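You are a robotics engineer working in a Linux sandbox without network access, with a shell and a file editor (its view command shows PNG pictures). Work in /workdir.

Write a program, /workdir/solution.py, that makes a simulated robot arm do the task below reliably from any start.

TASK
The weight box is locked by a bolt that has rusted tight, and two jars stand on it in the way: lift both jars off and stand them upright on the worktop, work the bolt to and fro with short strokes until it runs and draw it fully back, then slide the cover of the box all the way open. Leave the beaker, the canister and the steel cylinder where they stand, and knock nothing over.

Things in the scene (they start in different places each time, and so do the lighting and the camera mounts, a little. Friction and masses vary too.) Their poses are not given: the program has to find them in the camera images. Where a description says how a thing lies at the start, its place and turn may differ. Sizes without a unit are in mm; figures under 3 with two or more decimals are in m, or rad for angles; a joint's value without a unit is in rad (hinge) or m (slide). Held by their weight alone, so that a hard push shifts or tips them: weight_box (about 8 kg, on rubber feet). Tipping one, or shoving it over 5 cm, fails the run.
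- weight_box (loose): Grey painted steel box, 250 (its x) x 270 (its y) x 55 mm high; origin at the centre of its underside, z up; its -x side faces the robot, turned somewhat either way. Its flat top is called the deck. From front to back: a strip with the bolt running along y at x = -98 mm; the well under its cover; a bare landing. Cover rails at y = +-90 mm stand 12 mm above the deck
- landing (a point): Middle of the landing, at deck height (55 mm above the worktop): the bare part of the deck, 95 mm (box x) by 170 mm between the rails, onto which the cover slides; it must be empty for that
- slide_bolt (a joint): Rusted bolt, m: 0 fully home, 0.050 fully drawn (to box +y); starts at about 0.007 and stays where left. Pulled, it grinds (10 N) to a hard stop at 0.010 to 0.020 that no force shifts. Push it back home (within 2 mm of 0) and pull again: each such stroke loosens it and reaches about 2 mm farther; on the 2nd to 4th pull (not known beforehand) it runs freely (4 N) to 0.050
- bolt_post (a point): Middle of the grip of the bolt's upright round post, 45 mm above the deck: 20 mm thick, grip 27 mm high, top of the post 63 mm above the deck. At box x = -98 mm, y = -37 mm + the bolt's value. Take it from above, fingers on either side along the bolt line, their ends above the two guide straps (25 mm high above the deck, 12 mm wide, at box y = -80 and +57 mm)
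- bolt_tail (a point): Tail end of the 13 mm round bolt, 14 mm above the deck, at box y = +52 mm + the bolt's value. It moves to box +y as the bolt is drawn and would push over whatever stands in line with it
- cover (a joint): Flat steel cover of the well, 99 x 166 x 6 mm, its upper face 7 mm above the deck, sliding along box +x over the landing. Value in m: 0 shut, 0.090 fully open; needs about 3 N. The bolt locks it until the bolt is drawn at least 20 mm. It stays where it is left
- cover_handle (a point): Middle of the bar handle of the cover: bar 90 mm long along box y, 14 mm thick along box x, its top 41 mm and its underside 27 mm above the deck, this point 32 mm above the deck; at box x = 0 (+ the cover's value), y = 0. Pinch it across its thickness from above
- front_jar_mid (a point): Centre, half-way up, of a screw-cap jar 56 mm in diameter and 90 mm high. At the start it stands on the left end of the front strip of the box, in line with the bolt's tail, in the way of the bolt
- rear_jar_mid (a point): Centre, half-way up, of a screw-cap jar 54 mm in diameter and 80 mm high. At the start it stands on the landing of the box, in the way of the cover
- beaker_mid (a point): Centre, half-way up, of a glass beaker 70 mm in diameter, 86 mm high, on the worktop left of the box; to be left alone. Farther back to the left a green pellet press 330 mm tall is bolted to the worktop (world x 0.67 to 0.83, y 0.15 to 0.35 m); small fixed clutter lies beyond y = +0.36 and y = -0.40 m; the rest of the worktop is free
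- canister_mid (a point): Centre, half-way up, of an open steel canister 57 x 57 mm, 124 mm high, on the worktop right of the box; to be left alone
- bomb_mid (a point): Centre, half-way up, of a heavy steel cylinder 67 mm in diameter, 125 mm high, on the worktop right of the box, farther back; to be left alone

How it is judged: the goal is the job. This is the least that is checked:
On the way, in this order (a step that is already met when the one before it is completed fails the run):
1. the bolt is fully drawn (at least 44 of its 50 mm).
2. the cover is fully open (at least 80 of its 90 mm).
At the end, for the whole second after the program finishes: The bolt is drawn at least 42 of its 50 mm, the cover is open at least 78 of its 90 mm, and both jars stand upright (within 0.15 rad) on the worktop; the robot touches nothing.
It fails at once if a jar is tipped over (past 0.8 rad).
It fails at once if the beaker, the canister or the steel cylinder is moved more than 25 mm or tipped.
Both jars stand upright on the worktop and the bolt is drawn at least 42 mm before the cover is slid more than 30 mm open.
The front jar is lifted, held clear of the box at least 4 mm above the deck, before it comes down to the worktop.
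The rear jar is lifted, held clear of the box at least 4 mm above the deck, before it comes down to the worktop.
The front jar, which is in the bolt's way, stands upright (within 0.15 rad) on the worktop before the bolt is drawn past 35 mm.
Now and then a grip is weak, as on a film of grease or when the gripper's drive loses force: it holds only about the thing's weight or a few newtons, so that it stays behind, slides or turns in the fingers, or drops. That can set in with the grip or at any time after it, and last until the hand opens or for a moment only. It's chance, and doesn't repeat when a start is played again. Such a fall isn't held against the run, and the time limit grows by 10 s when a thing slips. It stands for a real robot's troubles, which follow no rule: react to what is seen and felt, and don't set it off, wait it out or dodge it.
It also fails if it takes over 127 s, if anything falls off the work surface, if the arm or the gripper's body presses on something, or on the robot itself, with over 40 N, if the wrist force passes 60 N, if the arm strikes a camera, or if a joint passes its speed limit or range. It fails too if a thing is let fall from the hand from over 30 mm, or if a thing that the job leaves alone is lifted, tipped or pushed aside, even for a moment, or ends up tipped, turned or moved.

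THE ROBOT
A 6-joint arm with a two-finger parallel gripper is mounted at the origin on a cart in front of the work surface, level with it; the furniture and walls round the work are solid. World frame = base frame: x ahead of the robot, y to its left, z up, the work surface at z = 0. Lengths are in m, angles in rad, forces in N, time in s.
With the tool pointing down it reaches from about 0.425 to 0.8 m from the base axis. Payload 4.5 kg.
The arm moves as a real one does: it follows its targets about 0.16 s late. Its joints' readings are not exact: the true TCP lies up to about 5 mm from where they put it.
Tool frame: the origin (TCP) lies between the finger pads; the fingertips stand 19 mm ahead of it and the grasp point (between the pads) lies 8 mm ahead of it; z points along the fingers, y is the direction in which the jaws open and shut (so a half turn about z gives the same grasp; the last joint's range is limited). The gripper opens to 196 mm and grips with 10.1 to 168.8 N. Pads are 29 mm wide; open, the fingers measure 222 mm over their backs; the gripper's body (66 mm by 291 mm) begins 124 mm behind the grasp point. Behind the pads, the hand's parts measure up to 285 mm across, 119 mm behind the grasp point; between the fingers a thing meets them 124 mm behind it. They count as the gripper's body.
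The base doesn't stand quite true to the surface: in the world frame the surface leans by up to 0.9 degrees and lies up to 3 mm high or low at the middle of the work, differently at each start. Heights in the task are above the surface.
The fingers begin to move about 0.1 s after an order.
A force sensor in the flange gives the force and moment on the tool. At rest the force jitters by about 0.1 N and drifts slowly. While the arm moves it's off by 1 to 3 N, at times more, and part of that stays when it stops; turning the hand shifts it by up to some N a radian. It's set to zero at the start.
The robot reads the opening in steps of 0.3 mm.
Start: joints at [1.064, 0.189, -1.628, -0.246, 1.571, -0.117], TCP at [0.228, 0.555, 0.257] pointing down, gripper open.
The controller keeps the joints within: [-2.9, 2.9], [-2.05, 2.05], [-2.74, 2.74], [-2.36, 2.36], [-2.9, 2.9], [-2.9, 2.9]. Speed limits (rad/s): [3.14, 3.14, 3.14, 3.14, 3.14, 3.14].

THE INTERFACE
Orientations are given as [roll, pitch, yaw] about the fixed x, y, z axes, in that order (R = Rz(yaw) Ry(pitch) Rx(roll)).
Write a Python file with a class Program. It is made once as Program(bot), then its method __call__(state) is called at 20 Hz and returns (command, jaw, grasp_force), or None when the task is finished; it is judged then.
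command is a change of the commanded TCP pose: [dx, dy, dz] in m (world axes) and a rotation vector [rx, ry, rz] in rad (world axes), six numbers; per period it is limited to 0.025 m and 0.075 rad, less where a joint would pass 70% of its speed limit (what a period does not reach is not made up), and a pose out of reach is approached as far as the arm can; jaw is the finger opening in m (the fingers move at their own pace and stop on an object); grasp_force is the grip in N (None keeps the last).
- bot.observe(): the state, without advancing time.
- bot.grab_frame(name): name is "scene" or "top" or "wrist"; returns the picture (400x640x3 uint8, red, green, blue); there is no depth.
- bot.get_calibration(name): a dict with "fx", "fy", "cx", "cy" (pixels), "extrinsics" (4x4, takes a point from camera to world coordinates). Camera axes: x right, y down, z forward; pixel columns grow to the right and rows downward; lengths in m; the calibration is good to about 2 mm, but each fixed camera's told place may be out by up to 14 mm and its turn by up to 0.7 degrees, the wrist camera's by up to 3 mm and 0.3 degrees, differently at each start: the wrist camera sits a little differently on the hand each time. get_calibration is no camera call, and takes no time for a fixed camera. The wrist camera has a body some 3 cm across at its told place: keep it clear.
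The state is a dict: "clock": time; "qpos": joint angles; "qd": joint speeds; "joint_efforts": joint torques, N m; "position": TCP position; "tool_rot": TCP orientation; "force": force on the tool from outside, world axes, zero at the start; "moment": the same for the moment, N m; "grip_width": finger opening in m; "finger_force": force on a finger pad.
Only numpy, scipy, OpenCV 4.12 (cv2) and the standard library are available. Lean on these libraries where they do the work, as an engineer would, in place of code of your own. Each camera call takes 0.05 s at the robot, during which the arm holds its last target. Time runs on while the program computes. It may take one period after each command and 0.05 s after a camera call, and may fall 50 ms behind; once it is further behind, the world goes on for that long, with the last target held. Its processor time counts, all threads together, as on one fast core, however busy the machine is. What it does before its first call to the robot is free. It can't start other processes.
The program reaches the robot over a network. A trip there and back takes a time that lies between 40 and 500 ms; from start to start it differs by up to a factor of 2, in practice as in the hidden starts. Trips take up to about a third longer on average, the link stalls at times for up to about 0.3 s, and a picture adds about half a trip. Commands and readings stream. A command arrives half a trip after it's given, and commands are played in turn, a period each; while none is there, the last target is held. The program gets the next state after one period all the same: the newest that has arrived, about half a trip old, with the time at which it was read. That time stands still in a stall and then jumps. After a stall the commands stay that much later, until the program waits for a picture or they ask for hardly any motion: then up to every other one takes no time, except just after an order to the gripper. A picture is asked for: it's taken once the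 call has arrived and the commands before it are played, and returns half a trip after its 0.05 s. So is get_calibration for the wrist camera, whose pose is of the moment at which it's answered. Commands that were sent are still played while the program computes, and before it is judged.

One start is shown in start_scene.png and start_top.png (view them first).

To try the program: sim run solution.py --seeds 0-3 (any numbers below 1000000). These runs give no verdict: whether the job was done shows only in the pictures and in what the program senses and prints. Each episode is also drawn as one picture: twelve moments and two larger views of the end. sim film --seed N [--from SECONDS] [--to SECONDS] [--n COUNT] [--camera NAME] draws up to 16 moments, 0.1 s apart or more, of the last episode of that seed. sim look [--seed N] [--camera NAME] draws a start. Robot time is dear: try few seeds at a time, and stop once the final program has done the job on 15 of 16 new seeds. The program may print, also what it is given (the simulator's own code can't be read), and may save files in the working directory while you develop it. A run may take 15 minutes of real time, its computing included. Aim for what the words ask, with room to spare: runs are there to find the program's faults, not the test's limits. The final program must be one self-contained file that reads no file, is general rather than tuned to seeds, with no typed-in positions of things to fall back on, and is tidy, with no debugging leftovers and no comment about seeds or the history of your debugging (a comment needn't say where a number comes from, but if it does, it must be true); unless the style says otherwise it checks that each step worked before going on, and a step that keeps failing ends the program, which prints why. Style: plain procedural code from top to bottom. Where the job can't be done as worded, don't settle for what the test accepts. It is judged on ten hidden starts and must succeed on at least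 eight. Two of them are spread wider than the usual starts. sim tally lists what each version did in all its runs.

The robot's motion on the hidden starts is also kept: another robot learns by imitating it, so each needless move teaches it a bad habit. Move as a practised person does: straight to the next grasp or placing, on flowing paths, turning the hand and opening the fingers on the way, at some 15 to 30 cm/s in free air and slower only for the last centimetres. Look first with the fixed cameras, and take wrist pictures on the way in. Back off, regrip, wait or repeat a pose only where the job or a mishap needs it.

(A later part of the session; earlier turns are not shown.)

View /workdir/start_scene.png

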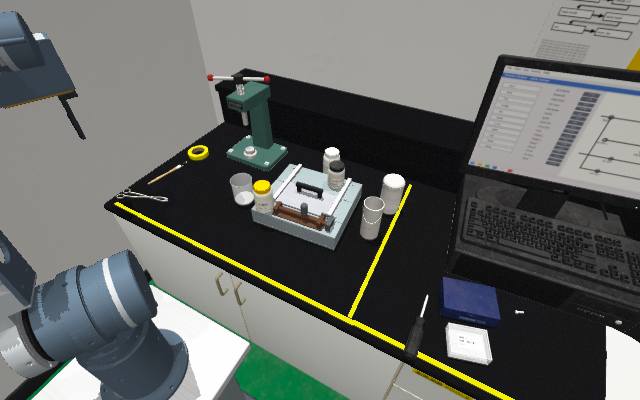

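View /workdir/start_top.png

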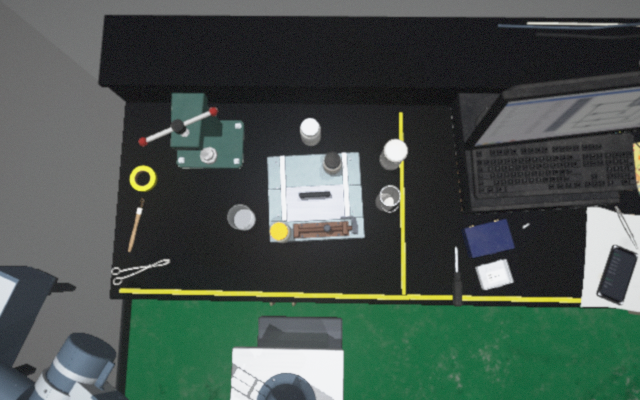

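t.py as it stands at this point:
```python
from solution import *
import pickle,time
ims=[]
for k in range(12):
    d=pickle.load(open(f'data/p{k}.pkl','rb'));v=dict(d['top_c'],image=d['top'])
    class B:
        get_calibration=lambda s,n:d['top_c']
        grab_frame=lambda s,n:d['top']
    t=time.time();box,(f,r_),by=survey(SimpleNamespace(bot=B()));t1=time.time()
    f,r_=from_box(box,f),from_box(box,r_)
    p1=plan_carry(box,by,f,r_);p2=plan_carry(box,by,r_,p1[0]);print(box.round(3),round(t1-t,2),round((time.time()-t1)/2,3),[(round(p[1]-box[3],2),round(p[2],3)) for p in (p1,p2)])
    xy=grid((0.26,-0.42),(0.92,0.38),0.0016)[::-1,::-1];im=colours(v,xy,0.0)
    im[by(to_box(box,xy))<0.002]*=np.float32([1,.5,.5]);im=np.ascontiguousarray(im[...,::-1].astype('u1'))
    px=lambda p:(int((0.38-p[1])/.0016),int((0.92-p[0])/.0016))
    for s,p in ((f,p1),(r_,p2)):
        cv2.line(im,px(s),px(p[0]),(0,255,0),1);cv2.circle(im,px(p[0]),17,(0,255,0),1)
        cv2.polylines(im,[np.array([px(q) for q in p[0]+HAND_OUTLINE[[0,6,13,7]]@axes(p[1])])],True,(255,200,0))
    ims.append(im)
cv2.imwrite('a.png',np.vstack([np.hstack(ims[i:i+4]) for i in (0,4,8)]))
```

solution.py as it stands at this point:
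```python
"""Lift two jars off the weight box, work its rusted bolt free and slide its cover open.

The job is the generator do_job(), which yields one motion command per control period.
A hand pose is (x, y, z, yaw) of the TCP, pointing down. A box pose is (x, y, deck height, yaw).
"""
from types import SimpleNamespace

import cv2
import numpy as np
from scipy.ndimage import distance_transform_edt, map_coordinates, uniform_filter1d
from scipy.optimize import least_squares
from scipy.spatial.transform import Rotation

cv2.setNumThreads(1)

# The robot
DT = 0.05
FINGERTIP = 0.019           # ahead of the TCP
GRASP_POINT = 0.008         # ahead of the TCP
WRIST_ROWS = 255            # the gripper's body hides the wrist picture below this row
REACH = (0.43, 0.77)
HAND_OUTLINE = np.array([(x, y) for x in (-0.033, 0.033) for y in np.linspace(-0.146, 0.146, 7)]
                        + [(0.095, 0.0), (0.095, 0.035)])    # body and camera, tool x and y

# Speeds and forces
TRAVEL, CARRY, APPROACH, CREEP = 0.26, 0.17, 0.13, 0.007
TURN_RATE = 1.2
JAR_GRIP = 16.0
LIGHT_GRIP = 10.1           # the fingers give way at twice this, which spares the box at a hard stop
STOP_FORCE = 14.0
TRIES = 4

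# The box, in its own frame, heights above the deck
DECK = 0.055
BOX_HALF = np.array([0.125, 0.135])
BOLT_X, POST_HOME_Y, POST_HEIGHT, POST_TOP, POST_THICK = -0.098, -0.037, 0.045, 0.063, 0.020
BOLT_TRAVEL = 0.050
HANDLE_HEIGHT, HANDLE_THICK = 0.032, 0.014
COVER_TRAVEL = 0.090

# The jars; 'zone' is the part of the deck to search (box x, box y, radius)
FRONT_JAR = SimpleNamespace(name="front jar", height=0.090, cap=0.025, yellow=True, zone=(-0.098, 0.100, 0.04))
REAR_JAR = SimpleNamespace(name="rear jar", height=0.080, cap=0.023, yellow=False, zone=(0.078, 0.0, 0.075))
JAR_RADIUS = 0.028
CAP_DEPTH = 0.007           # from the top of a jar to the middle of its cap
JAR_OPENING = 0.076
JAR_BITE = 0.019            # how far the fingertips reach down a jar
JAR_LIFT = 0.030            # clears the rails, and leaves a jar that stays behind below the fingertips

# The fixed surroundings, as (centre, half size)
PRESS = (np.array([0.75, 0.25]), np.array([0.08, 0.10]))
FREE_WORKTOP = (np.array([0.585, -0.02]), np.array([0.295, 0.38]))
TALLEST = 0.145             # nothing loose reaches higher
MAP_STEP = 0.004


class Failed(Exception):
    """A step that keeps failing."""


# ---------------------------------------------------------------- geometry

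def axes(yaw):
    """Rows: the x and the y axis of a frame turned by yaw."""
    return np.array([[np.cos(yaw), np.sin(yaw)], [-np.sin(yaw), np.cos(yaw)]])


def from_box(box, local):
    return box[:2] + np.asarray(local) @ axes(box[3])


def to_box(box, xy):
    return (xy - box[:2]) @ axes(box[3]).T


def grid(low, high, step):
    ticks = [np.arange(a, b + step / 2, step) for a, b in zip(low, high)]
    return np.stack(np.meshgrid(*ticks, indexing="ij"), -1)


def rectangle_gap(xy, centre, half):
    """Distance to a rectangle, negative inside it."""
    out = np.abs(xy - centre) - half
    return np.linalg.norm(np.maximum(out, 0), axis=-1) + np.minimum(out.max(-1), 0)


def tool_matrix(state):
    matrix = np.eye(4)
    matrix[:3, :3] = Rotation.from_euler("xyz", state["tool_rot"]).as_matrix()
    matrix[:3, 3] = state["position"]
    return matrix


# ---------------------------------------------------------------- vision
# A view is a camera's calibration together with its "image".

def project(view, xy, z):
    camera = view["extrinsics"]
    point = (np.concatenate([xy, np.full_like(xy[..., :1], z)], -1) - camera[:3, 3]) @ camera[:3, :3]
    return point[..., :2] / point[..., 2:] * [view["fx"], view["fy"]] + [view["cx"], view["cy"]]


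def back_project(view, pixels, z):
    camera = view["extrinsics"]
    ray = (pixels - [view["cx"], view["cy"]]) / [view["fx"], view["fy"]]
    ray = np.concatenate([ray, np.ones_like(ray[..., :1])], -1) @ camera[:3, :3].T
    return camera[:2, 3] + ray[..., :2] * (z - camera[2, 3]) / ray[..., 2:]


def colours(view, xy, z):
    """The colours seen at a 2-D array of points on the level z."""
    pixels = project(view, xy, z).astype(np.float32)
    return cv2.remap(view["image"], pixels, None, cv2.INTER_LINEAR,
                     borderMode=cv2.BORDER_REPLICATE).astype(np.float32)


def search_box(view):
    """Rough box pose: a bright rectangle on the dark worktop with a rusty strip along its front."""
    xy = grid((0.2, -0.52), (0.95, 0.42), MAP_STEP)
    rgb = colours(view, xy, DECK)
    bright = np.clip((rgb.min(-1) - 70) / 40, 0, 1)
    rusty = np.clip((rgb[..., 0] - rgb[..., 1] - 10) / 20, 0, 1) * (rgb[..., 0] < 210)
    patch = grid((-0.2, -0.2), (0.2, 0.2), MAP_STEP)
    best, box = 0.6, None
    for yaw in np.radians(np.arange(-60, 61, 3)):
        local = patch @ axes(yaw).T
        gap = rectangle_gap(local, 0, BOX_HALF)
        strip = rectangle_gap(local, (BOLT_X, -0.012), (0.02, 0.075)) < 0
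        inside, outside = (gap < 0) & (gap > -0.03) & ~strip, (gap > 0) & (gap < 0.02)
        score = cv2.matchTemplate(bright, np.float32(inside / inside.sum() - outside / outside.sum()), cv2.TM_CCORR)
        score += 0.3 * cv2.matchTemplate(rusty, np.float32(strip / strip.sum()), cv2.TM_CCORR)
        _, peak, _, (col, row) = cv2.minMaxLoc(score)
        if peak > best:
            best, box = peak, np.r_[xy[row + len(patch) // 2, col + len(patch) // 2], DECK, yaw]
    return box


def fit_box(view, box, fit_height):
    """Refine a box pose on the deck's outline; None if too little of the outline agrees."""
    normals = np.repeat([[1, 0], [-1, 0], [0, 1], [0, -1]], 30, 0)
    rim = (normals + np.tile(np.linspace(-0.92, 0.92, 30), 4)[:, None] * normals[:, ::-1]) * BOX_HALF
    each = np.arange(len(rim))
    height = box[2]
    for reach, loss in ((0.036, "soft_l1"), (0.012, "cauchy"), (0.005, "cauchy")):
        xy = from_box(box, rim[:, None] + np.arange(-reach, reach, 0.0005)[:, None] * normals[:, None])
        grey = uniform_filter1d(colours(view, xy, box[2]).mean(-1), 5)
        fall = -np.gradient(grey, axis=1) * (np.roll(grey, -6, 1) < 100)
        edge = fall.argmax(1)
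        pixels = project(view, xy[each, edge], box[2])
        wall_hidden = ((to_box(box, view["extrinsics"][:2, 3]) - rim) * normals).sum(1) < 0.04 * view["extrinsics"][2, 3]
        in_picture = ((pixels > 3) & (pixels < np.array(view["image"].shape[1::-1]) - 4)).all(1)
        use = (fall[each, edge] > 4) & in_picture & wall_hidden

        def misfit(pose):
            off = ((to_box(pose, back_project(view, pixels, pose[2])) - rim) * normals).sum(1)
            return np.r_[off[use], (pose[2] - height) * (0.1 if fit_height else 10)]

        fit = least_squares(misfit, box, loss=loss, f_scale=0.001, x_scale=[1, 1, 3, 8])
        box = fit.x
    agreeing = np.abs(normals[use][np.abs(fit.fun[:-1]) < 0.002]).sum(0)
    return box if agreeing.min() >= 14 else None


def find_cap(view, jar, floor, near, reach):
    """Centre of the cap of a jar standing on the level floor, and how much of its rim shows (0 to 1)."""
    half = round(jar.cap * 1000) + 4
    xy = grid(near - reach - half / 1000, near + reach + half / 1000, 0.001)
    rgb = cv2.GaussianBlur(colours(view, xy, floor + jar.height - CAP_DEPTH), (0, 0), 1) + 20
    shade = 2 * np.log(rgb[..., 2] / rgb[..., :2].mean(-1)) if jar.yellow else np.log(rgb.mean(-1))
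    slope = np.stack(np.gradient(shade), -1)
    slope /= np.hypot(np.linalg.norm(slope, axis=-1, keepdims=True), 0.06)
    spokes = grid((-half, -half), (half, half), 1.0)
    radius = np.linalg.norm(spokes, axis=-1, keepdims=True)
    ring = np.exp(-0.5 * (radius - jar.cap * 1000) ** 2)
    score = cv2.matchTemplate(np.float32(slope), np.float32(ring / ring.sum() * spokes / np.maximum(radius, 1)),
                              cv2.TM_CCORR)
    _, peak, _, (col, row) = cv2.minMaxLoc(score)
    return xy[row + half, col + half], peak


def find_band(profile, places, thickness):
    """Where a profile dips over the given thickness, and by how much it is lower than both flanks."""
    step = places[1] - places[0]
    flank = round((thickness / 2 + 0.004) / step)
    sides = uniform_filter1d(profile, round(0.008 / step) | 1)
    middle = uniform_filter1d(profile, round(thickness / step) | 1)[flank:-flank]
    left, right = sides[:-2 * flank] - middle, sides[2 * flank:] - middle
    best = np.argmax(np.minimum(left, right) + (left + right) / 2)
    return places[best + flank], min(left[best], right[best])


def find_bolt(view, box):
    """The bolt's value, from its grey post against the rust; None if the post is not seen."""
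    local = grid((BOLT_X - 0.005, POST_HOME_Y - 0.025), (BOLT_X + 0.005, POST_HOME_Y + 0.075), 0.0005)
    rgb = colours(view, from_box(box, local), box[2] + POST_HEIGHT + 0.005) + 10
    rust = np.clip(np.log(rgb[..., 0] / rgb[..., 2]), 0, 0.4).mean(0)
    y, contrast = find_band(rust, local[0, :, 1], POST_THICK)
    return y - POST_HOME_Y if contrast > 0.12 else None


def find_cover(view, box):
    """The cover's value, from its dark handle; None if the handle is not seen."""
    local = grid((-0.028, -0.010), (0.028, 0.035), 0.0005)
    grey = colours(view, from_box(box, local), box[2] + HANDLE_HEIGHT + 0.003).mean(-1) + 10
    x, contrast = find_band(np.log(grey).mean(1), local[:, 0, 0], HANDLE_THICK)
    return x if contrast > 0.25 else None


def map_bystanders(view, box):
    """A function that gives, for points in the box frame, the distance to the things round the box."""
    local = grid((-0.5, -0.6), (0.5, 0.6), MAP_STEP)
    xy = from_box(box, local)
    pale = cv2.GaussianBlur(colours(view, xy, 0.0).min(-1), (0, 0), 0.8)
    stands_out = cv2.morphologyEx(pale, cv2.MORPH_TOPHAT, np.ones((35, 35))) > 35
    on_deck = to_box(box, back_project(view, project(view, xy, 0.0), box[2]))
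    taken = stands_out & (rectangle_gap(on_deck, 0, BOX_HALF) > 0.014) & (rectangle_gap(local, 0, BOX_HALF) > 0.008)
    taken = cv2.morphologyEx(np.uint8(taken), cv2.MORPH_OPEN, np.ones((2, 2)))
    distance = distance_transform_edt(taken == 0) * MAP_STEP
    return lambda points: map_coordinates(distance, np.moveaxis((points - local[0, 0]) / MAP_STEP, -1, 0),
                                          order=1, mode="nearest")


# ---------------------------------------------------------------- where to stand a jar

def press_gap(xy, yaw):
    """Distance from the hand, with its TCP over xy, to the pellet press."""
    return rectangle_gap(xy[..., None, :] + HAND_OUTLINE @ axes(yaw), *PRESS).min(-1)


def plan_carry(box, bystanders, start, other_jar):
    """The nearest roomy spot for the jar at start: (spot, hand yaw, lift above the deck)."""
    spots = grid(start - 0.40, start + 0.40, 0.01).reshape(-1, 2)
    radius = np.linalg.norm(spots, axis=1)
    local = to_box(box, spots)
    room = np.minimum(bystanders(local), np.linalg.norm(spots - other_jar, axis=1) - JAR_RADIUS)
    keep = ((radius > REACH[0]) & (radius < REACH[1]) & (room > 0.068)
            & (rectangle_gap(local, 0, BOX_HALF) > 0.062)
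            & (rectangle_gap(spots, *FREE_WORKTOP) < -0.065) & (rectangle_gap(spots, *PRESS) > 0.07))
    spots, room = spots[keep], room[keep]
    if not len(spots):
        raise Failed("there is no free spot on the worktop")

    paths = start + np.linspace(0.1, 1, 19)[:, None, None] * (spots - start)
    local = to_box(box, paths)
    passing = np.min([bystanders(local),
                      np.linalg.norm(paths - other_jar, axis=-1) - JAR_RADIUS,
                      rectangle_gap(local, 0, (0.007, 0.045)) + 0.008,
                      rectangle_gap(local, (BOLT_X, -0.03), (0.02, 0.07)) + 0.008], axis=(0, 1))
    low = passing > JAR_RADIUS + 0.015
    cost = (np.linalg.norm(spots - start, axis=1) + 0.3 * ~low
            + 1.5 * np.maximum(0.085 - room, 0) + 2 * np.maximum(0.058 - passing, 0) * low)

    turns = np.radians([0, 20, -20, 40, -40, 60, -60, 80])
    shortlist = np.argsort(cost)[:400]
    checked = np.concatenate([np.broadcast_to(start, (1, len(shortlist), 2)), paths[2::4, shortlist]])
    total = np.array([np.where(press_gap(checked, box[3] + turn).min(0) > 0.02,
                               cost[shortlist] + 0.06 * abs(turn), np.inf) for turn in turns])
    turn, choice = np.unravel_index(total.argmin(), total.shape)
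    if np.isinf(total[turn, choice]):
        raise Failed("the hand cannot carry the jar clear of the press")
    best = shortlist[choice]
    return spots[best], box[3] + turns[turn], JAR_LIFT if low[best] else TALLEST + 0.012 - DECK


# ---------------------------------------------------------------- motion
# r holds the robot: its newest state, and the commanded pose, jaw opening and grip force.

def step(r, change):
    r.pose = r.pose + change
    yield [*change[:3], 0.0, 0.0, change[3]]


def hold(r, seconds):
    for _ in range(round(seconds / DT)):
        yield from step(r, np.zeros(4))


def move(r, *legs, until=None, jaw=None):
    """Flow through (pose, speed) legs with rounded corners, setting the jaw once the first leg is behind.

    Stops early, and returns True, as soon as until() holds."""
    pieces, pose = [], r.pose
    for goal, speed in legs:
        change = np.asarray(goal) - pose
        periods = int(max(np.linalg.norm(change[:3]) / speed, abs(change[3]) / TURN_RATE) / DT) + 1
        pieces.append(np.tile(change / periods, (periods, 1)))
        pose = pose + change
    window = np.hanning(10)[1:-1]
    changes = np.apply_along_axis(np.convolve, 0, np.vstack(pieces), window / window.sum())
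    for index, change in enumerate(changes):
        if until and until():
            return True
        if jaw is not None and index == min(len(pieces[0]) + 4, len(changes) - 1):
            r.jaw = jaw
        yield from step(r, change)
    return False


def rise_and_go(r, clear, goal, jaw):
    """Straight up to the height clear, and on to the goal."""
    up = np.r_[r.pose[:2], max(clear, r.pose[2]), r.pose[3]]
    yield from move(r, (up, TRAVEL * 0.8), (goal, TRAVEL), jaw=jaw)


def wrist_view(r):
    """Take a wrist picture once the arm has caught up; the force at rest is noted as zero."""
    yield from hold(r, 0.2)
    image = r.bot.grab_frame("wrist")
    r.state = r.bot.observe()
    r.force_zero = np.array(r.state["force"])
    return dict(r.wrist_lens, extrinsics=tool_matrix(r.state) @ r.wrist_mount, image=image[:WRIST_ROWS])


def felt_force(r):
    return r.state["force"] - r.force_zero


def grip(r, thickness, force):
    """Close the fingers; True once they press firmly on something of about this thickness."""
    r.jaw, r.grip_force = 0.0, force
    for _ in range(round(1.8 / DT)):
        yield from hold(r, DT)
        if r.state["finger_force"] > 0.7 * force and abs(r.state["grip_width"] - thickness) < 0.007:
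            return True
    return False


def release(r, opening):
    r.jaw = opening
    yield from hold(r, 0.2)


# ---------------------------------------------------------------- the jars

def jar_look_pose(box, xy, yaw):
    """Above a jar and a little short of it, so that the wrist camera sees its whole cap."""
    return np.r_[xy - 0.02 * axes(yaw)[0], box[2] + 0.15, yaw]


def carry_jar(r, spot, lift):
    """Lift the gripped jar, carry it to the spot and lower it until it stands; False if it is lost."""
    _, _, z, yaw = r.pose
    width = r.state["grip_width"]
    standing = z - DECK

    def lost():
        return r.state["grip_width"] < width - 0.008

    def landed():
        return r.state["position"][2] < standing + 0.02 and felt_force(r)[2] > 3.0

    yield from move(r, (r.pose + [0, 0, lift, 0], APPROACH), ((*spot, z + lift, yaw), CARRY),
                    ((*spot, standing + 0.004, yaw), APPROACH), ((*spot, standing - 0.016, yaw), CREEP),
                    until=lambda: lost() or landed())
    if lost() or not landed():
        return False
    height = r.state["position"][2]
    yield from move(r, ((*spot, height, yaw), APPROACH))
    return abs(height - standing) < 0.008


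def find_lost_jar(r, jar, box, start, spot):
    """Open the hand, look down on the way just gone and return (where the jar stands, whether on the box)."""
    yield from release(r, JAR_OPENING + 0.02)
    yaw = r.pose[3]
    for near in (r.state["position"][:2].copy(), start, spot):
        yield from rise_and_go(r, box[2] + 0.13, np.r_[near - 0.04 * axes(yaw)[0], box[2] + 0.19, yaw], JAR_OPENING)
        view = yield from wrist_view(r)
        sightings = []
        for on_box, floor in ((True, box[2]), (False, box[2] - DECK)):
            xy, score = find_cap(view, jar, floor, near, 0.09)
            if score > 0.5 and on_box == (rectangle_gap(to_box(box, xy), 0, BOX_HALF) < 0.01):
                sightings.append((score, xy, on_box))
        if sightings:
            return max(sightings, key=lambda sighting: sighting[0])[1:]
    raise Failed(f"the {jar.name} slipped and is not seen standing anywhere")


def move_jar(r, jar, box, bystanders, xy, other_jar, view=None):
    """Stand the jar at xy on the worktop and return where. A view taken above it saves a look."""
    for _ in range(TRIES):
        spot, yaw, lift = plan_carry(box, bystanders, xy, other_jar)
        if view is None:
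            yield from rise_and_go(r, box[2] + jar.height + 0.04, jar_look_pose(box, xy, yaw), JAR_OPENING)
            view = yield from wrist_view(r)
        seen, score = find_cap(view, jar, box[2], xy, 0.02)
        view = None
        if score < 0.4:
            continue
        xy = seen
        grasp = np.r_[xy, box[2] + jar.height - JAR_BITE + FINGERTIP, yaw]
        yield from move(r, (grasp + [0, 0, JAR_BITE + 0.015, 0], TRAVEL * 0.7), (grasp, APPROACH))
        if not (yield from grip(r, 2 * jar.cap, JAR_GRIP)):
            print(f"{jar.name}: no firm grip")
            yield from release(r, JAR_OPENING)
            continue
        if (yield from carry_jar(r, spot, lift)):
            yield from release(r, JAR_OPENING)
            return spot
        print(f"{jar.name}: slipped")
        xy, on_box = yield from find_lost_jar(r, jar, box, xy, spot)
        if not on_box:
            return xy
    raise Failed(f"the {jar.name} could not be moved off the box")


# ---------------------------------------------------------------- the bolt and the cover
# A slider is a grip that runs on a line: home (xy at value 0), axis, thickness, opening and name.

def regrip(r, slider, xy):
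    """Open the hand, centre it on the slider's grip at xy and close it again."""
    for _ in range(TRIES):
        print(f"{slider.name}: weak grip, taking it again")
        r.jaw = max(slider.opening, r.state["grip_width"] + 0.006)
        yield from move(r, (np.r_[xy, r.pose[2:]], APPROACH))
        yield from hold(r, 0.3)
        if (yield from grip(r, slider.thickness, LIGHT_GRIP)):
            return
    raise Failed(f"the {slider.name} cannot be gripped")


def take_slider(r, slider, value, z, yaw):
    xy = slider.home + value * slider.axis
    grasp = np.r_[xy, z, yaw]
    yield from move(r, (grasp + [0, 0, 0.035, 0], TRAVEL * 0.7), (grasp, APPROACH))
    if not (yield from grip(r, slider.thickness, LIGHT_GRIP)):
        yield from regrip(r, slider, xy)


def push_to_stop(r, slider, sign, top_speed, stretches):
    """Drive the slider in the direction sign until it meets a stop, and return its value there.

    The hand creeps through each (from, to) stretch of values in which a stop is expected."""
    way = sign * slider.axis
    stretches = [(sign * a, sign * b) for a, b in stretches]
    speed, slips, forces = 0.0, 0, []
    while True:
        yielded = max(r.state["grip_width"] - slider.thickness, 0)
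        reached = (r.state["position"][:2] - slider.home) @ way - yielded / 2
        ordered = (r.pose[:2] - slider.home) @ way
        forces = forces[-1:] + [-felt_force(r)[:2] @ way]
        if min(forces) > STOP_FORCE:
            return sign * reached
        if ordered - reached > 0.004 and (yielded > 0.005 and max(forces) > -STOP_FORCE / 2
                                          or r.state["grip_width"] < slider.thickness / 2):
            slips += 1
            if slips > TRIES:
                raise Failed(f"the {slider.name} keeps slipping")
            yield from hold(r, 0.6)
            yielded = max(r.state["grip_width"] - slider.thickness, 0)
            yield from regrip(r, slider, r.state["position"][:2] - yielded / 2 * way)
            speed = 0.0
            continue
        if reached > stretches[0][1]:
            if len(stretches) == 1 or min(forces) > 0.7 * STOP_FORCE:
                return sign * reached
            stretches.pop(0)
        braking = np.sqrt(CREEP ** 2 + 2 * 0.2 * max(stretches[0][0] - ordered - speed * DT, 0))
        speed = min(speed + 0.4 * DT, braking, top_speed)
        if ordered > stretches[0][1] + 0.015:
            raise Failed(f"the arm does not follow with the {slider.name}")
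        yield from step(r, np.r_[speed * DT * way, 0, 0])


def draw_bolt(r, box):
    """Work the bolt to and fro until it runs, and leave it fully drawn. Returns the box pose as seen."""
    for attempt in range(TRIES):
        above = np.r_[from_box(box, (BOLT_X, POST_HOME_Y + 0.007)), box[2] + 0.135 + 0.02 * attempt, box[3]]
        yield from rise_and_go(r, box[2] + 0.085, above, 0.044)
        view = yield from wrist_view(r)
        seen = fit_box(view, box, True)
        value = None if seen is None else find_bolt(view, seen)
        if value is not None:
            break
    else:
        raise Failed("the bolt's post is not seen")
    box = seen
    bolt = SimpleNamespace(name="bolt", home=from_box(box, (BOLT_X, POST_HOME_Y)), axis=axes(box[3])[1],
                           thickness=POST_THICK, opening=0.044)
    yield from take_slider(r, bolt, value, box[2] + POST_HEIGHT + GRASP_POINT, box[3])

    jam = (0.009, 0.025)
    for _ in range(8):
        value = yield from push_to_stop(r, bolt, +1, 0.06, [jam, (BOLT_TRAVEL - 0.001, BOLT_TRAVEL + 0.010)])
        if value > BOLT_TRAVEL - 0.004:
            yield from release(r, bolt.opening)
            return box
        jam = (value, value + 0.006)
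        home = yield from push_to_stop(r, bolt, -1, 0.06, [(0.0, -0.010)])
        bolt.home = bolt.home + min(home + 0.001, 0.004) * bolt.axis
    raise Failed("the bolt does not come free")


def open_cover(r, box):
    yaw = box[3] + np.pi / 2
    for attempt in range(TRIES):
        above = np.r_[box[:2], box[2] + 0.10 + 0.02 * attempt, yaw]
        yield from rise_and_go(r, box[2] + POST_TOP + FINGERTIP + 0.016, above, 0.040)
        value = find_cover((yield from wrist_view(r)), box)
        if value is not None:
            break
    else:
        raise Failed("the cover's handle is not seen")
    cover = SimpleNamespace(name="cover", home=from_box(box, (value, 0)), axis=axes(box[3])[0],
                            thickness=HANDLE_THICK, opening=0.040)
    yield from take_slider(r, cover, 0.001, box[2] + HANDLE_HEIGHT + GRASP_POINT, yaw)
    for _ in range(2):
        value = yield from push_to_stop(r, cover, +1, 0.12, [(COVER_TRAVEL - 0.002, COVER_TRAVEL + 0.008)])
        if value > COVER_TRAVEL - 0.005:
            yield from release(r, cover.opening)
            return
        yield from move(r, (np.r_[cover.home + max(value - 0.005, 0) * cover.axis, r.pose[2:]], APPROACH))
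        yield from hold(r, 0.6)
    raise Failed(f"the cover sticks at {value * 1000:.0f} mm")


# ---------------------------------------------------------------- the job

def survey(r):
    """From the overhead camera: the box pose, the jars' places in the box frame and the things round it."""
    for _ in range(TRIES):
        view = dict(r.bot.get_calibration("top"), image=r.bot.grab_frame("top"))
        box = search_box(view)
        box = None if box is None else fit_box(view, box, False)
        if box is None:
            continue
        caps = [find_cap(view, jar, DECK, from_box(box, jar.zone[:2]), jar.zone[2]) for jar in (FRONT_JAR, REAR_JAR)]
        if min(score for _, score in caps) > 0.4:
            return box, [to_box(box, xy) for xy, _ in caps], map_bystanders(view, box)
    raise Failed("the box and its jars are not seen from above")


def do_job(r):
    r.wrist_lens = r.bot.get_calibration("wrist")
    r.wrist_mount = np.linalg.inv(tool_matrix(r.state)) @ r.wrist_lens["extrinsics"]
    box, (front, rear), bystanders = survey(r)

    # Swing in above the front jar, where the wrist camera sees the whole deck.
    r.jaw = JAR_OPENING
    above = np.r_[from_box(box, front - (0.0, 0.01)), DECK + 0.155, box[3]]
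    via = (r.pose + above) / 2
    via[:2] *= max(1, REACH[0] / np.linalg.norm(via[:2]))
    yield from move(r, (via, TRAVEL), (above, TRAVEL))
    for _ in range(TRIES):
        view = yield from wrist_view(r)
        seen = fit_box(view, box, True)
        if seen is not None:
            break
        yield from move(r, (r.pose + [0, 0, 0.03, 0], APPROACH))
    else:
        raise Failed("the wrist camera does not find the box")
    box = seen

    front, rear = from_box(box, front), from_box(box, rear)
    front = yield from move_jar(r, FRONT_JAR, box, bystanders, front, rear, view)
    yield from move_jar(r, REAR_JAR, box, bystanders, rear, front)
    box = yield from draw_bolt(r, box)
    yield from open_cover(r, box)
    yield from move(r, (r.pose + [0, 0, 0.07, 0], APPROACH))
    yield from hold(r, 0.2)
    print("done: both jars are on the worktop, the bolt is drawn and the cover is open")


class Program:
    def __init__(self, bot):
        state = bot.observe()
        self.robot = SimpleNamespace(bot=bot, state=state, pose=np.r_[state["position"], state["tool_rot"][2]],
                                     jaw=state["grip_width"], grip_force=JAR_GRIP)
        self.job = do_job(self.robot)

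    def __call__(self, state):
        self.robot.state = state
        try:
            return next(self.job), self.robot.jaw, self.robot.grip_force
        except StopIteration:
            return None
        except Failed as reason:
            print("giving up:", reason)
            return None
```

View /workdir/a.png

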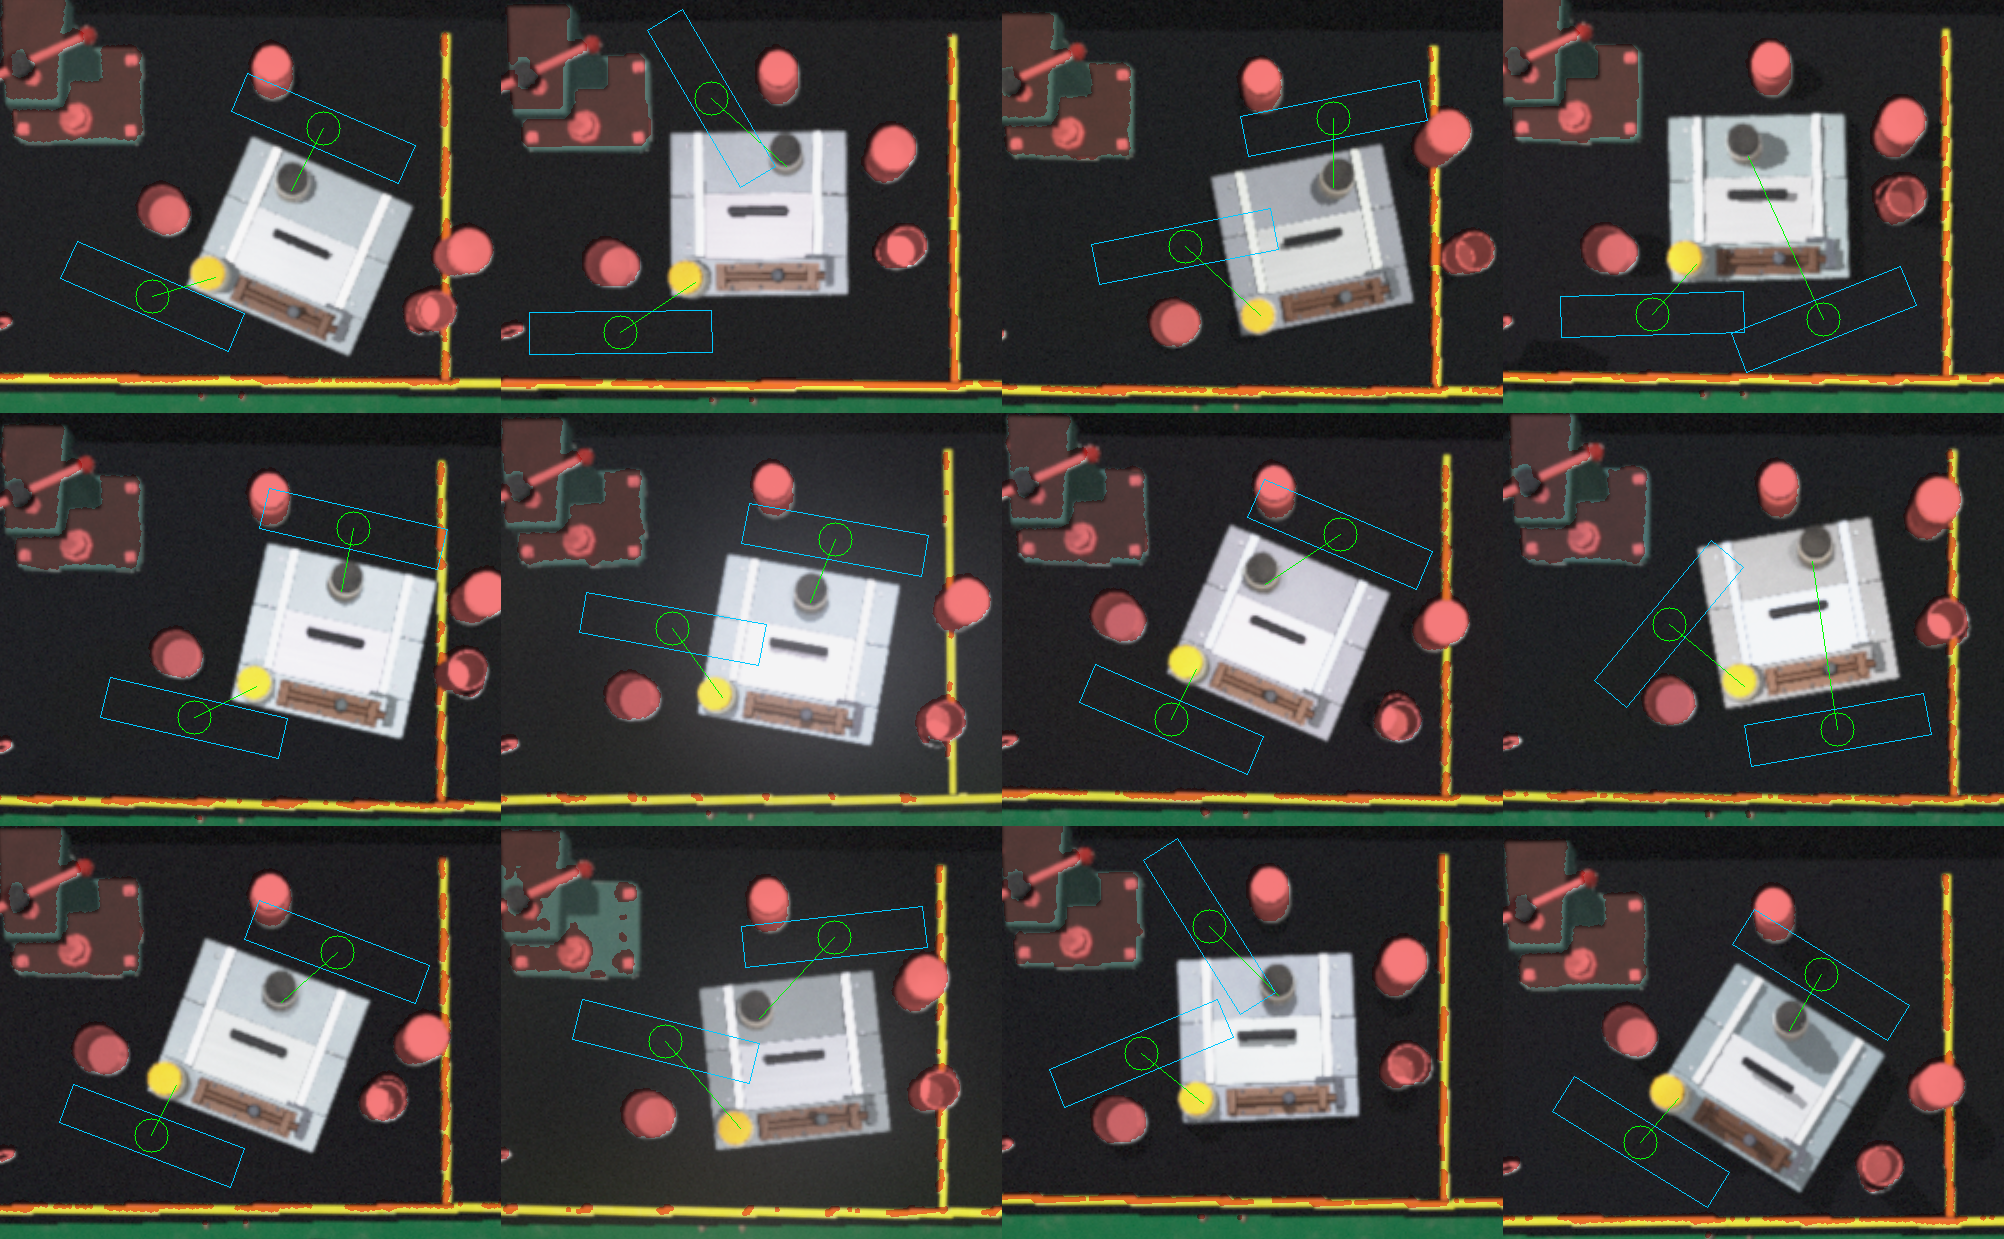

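```bash
cd /workdir; python3 - <<'E'
s=open('solution.py').read()
def rep(a,b):
    global s
    assert s.count(a)==1,a
    s=s.replace(a,b)
rep('''HAND_OUTLINE = np.array([(x, y) for x in (-0.033, 0.033) for y in np.linspace(-0.146, 0.146, 7)]
                        + [(0.095, 0.0), (0.095, 0.035)])    # body and camera, tool x and y
''','''BODY_OUTLINE = np.array([(x, y) for x in (-0.033, 0.033) for y in np.linspace(-0.146, 0.146, 13)])
CAMERA_OUTLINE = np.array([(x, y) for x in (0.065, 0.095) for y in (-0.032, -0.002)])
''')
rep('''    pale = cv2.GaussianBlur(colours(view, xy, 0.0).min(-1), (0, 0), 0.8)
    stands_out = cv2.morphologyEx(pale, cv2.MORPH_TOPHAT, np.ones((35, 35))) > 35
''','''    rgb = cv2.GaussianBlur(colours(view, xy, 0.0), (0, 0), 0.8)
    yellow = rgb[..., 2] < 0.75 * rgb[..., 0]       # the tape on the worktop and the front jar's cap
    stands_out = (cv2.morphologyEx(rgb.min(-1), cv2.MORPH_TOPHAT, np.ones((35, 35))) > 35) & ~yellow
''')
rep('''def press_gap(xy, yaw):
    """Distance from the hand, with its TCP over xy, to the pellet press."""
    return rectangle_gap(xy[..., None, :] + HAND_OUTLINE @ axes(yaw), *PRESS).min(-1)


def plan_carry(box, bystanders, start, other_jar):
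    """The nearest roomy spot for the jar at start: (spot, hand yaw, lift above the deck)."""
''','''def press_gap(outline, paths, yaw):
    """The least distance to the pellet press of a part of the hand, for each path of the TCP."""
    return rectangle_gap(paths[..., None, :] + outline @ axes(yaw), *PRESS).min((0, -1))


def plan_carry(box, bystanders, start, other_jar, reserved=()):
    """The nearest roomy spot for the jar at start: (spot, hand yaw, lift above the deck).

    Spots near the reserved points are taken only for want of better."""
''')
a=s.index("    passing = np.min([");b=s.index("    best = shortlist[choice]")
s=s[:a]+'''    obstacles = [(np.minimum(bystanders(local), np.linalg.norm(paths - other_jar, axis=-1) - JAR_RADIUS),
                  0.016, TALLEST - DECK),
                 (rectangle_gap(local, (BOLT_X, -0.03), (0.02, 0.07)), 0.008, POST_TOP),
                 (rectangle_gap(local, 0, (0.007, 0.045)), 0.008, HANDLE_TOP)]
    lift = np.full(len(spots), JAR_LIFT)
    cost = np.linalg.norm(spots - start, axis=1) + 1.5 * np.maximum(0.085 - room, 0)
    for distance, margin, height in obstacles:
        spare = distance.min(0) - JAR_RADIUS - margin
        lift = np.where(spare > 0, lift, np.maximum(lift, height + 0.015))
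        cost += 2 * np.clip(0.012 - spare, 0, 0.012)
    cost += 3.5 * lift
    if len(reserved):
        cost += 0.25 * (np.linalg.norm(spots[:, None] - reserved, axis=-1).min(1) < 0.11)

    # The camera rides above the press while the jar is in the air; the gripper's body never does.
    shortlist = np.argsort(cost)[:400]
    paths = np.concatenate([np.broadcast_to(start, (1, len(shortlist), 2)), paths[2::4, shortlist]])
    turns = np.radians([0, 20, -20, 40, -40, 60, -60, 80])
    total = np.array([np.where(np.minimum(press_gap(BODY_OUTLINE, paths, box[3] + turn),
                                          press_gap(CAMERA_OUTLINE, paths[[0, -1]], box[3] + turn)) > 0.02,
                               cost[shortlist] + 0.06 * abs(turn), np.inf) for turn in turns])
    turn, choice = np.unravel_index(total.argmin(), total.shape)
    if np.isinf(total[turn, choice]):
        raise Failed("the hand cannot carry the jar clear of the press")
'''+s[b:]
rep("JAR_LIFT if low[best] else TALLEST + 0.012 - DECK","lift[best]")
rep("HANDLE_HEIGHT, HANDLE_THICK = 0.032, 0.014","HANDLE_HEIGHT, HANDLE_TOP, HANDLE_THICK = 0.032, 0.041, 0.014")
rep("xy, other_jar, view=None):","xy, other_jar, reserved=(), view=None):")
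rep("plan_carry(box, bystanders, xy, other_jar)","plan_carry(box, bystanders, xy, other_jar, reserved)")
rep('''    front = yield from move_jar(r, FRONT_JAR, box, bystanders, front, rear, view)
''','''    rear_way = np.linspace(rear, plan_carry(box, bystanders, rear, front)[0], 8)
    front = yield from move_jar(r, FRONT_JAR, box, bystanders, front, rear, rear_way, view)
''')
rep("rise_and_go(r, box[2] + 0.085, above, 0.044)","rise_and_go(r, box[2] + 0.10, above, 0.044)")
open('solution.py','w').write(s)
t=open('t.py').read().replace("p1=plan_carry(box,by,f,r_)","p1=plan_carry(box,by,f,r_,np.linspace(r_,plan_carry(box,by,r_,f)[0],8))").replace("HAND_OUTLINE[[0,6,13,7]]","BODY_OUTLINE[[0,12,25,13]]")
open('plan_t.py','w').write(t)
E
python3 plan_t.py; (cat solution.py; echo TOUCH=1; cat dbg_tail.py) > dbg.py; sim run dbg.py --seeds 0-1
```

View /workdir/a.png

```text
[ 0.522 -0.099  0.055 -0.406] 0.25 0.106 [(np.float64(0.0), np.float64(0.03)), (np.float64(0.0), np.float64(0.03))]
[ 0.571 -0.034  0.055  0.01 ] 0.22 0.037 [(np.float64(0.0), np.float64(0.03)), (np.float64(-1.05), np.float64(0.03))]
[ 0.532 -0.114  0.055  0.196] 0.23 0.078 [(np.float64(0.0), np.float64(0.03)), (np.float64(0.0), np.float64(0.03))]
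[ 0.597 -0.031  0.055  0.027] 0.17 0.051 [(np.float64(0.0), np.float64(0.03)), (np.float64(0.35), np.float64(0.056))]
[ 0.55  -0.151  0.055 -0.224] 0.16 0.051 [(np.float64(0.0), np.float64(0.03)), (np.float64(0.0), np.float64(0.03))]
[ 0.536 -0.097  0.055 -0.179] 0.16 0.037 [(np.float64(0.0), np.float64(0.03)), (np.float64(0.0), np.float64(0.03))]
[ 0.561 -0.063  0.055 -0.401] 0.17 0.048 [(np.float64(0.0), np.float64(0.03)), (np.float64(0.0), np.float64(0.03))]
[ 0.593 -0.091  0.055  0.176] 0.19 0.077 [(np.float64(0.0), np.float64(0.078)), (np.float64(0.0), np.float64(0.03))]
[ 0.562 -0.036  0.055 -0.361] 0.19 0.045 [(np.float64(0.0), np.float64(0.03)), (np.float64(0.0), np.float64(0.03))]
[ 0.541 -0.09   0.055  0.109] 0.16 0.044 [(np.float64(0.0), np.float64(0.078)), (np.float64(0.0), np.float64(0.03))]
[ 0.574 -0.046  0.055  0.042] 0.16 0.038 [(np.float64(-0.35), np.float64(0.03)), (np.float64(0.0), np.float64(0.078))]
[ 0.512 -0.045  0.055 -0.554] 0.16 0.068 [(np.float64(0.0), np.float64(0.03)), (np.float64(0.0), np.float64(0.03))]
seed 0: ran (48.23 s, 0.2 s of it while the program computed)
  peaks (forces smoothed over 0.04 s; joint_speed as a share of its limit): {'wrist_N': 30.6, 'joint_speed': 0.27}
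  printed:
    0.0 fit_box [ 0.5217 -0.0994  0.0551 -0.4055]
    0.0 find_cap (array([0.4761, 0.0352]), 0.95)
    0.0 find_cap (array([ 0.6144, -0.0861]), 0.83)
    4.0 fit_box [ 0.5083 -0.0979  0.0498 -0.4003]
    4.0 plan_carry (array([ 0.6909, -0.1542]), 0.0, 0.03, 0.114)
    4.0 plan_carry (array([0.432 , 0.1364]), 0.0, 0.03, 0.104)
    4.0 find_cap (array([0.46  , 0.0354]), 0.93)
    5.6 grip (True, 0.0519)
    8.6 carry_jar True
    8.8 plan_carry (array([ 0.6909, -0.1542]), 0.0, 0.03, 0.114)
    11.4 find_cap (array([ 0.6009, -0.0842]), 0.92)
    12.8 grip (True, 0.0494)
    15.7 carry_jar True
    18.4 fit_box [ 0.5076 -0.0956  0.0505 -0.4   ]
    18.4 find_band [-0.031   0.3557]
    19.9 grip (True, 0.0196)
    22.0 push_to_stop 0.0153
    23.1 push_to_stop 0.0043
    24.2 push_to_stop 0.0114
    25.7 push_to_stop 0.0003
    27.1 push_to_stop 0.0101
    28.8 push_to_stop -0.001
    30.4 push_to_stop 0.01
    32.3 push_to_stop -0.001
    34.0 push_to_stop 0.01
    35.9 push_to_stop -0.001
    37.6 push_to_stop 0.01
    39.4 push_to_stop -0.0009
    41.1 push_to_stop 0.01
    43.0 push_to_stop -0.0011
    44.8 push_to_stop 0.0101
    46.5 push_to_stop -0.0009
    giving up: the bolt does not come free
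    data/r20068575.pkl
seed 1: ran (45.37 s, 0.13 s of it while the program computed)
  peaks (forces smoothed over 0.04 s; joint_speed as a share of its limit): {'wrist_N': 37.8, 'joint_speed': 0.28}
  printed:
    0.0 fit_box [ 0.532  -0.114   0.055   0.1954]
    0.0 find_cap (array([ 0.4154, -0.033 ]), 0.96)
    0.0 find_cap (array([ 0.6205, -0.1509]), 0.84)
    4.4 fit_box [ 0.5359 -0.1292  0.0462  0.1952]
    4.4 plan_carry (array([ 0.7344, -0.1661]), 0.0, 0.03, 0.11)
    4.4 plan_carry (array([0.5293, 0.0719]), 0.0, 0.03, 0.163)
    4.4 find_cap (array([ 0.4173, -0.0481]), 0.95)
    6.0 grip (True, 0.0532)
    9.0 carry_jar False
    front jar: slipped
    11.1 find_cap (array([0.5351, 0.0783]), 0.41)
    11.1 find_cap (array([0.5291, 0.0753]), 0.97)
    11.1 find_lost_jar (array([0.5291, 0.0753]), False)
    11.1 plan_carry (array([ 0.7344, -0.1661]), 0.0, 0.03, 0.11)
    13.3 find_cap (array([ 0.6254, -0.1641]), 0.76)
    14.8 grip (True, 0.0491)
    18.0 carry_jar True
    20.9 fit_box [ 0.5345 -0.127   0.0478  0.1939]
    20.9 find_band [-0.0305  0.3317]
    22.5 grip (True, 0.0196)
    23.9 push_to_stop 0.0114
    25.9 push_to_stop -0.0036
    27.9 push_to_stop 0.0174
    28.9 push_to_stop 0.0052
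    30.0 push_to_stop 0.0145
    31.0 push_to_stop 0.0036
    32.1 push_to_stop 0.0126
    33.4 push_to_stop 0.0011
    34.6 push_to_stop 0.0121
    35.9 push_to_stop 0.0004
    37.2 push_to_stop 0.012
    38.5 push_to_stop 0.0002
    39.8 push_to_stop 0.012
    41.1 push_to_stop 0.0004
    42.4 push_to_stop 0.012
    43.7 push_to_stop 0.0004
    giving up: the bolt does not come free
    data/r20062375.pkl
seed 0 drawn, picture: /workdir/pics/film_16_0.png
seed 1 drawn, picture: /workdir/pics/film_16_1.png
2 run
```

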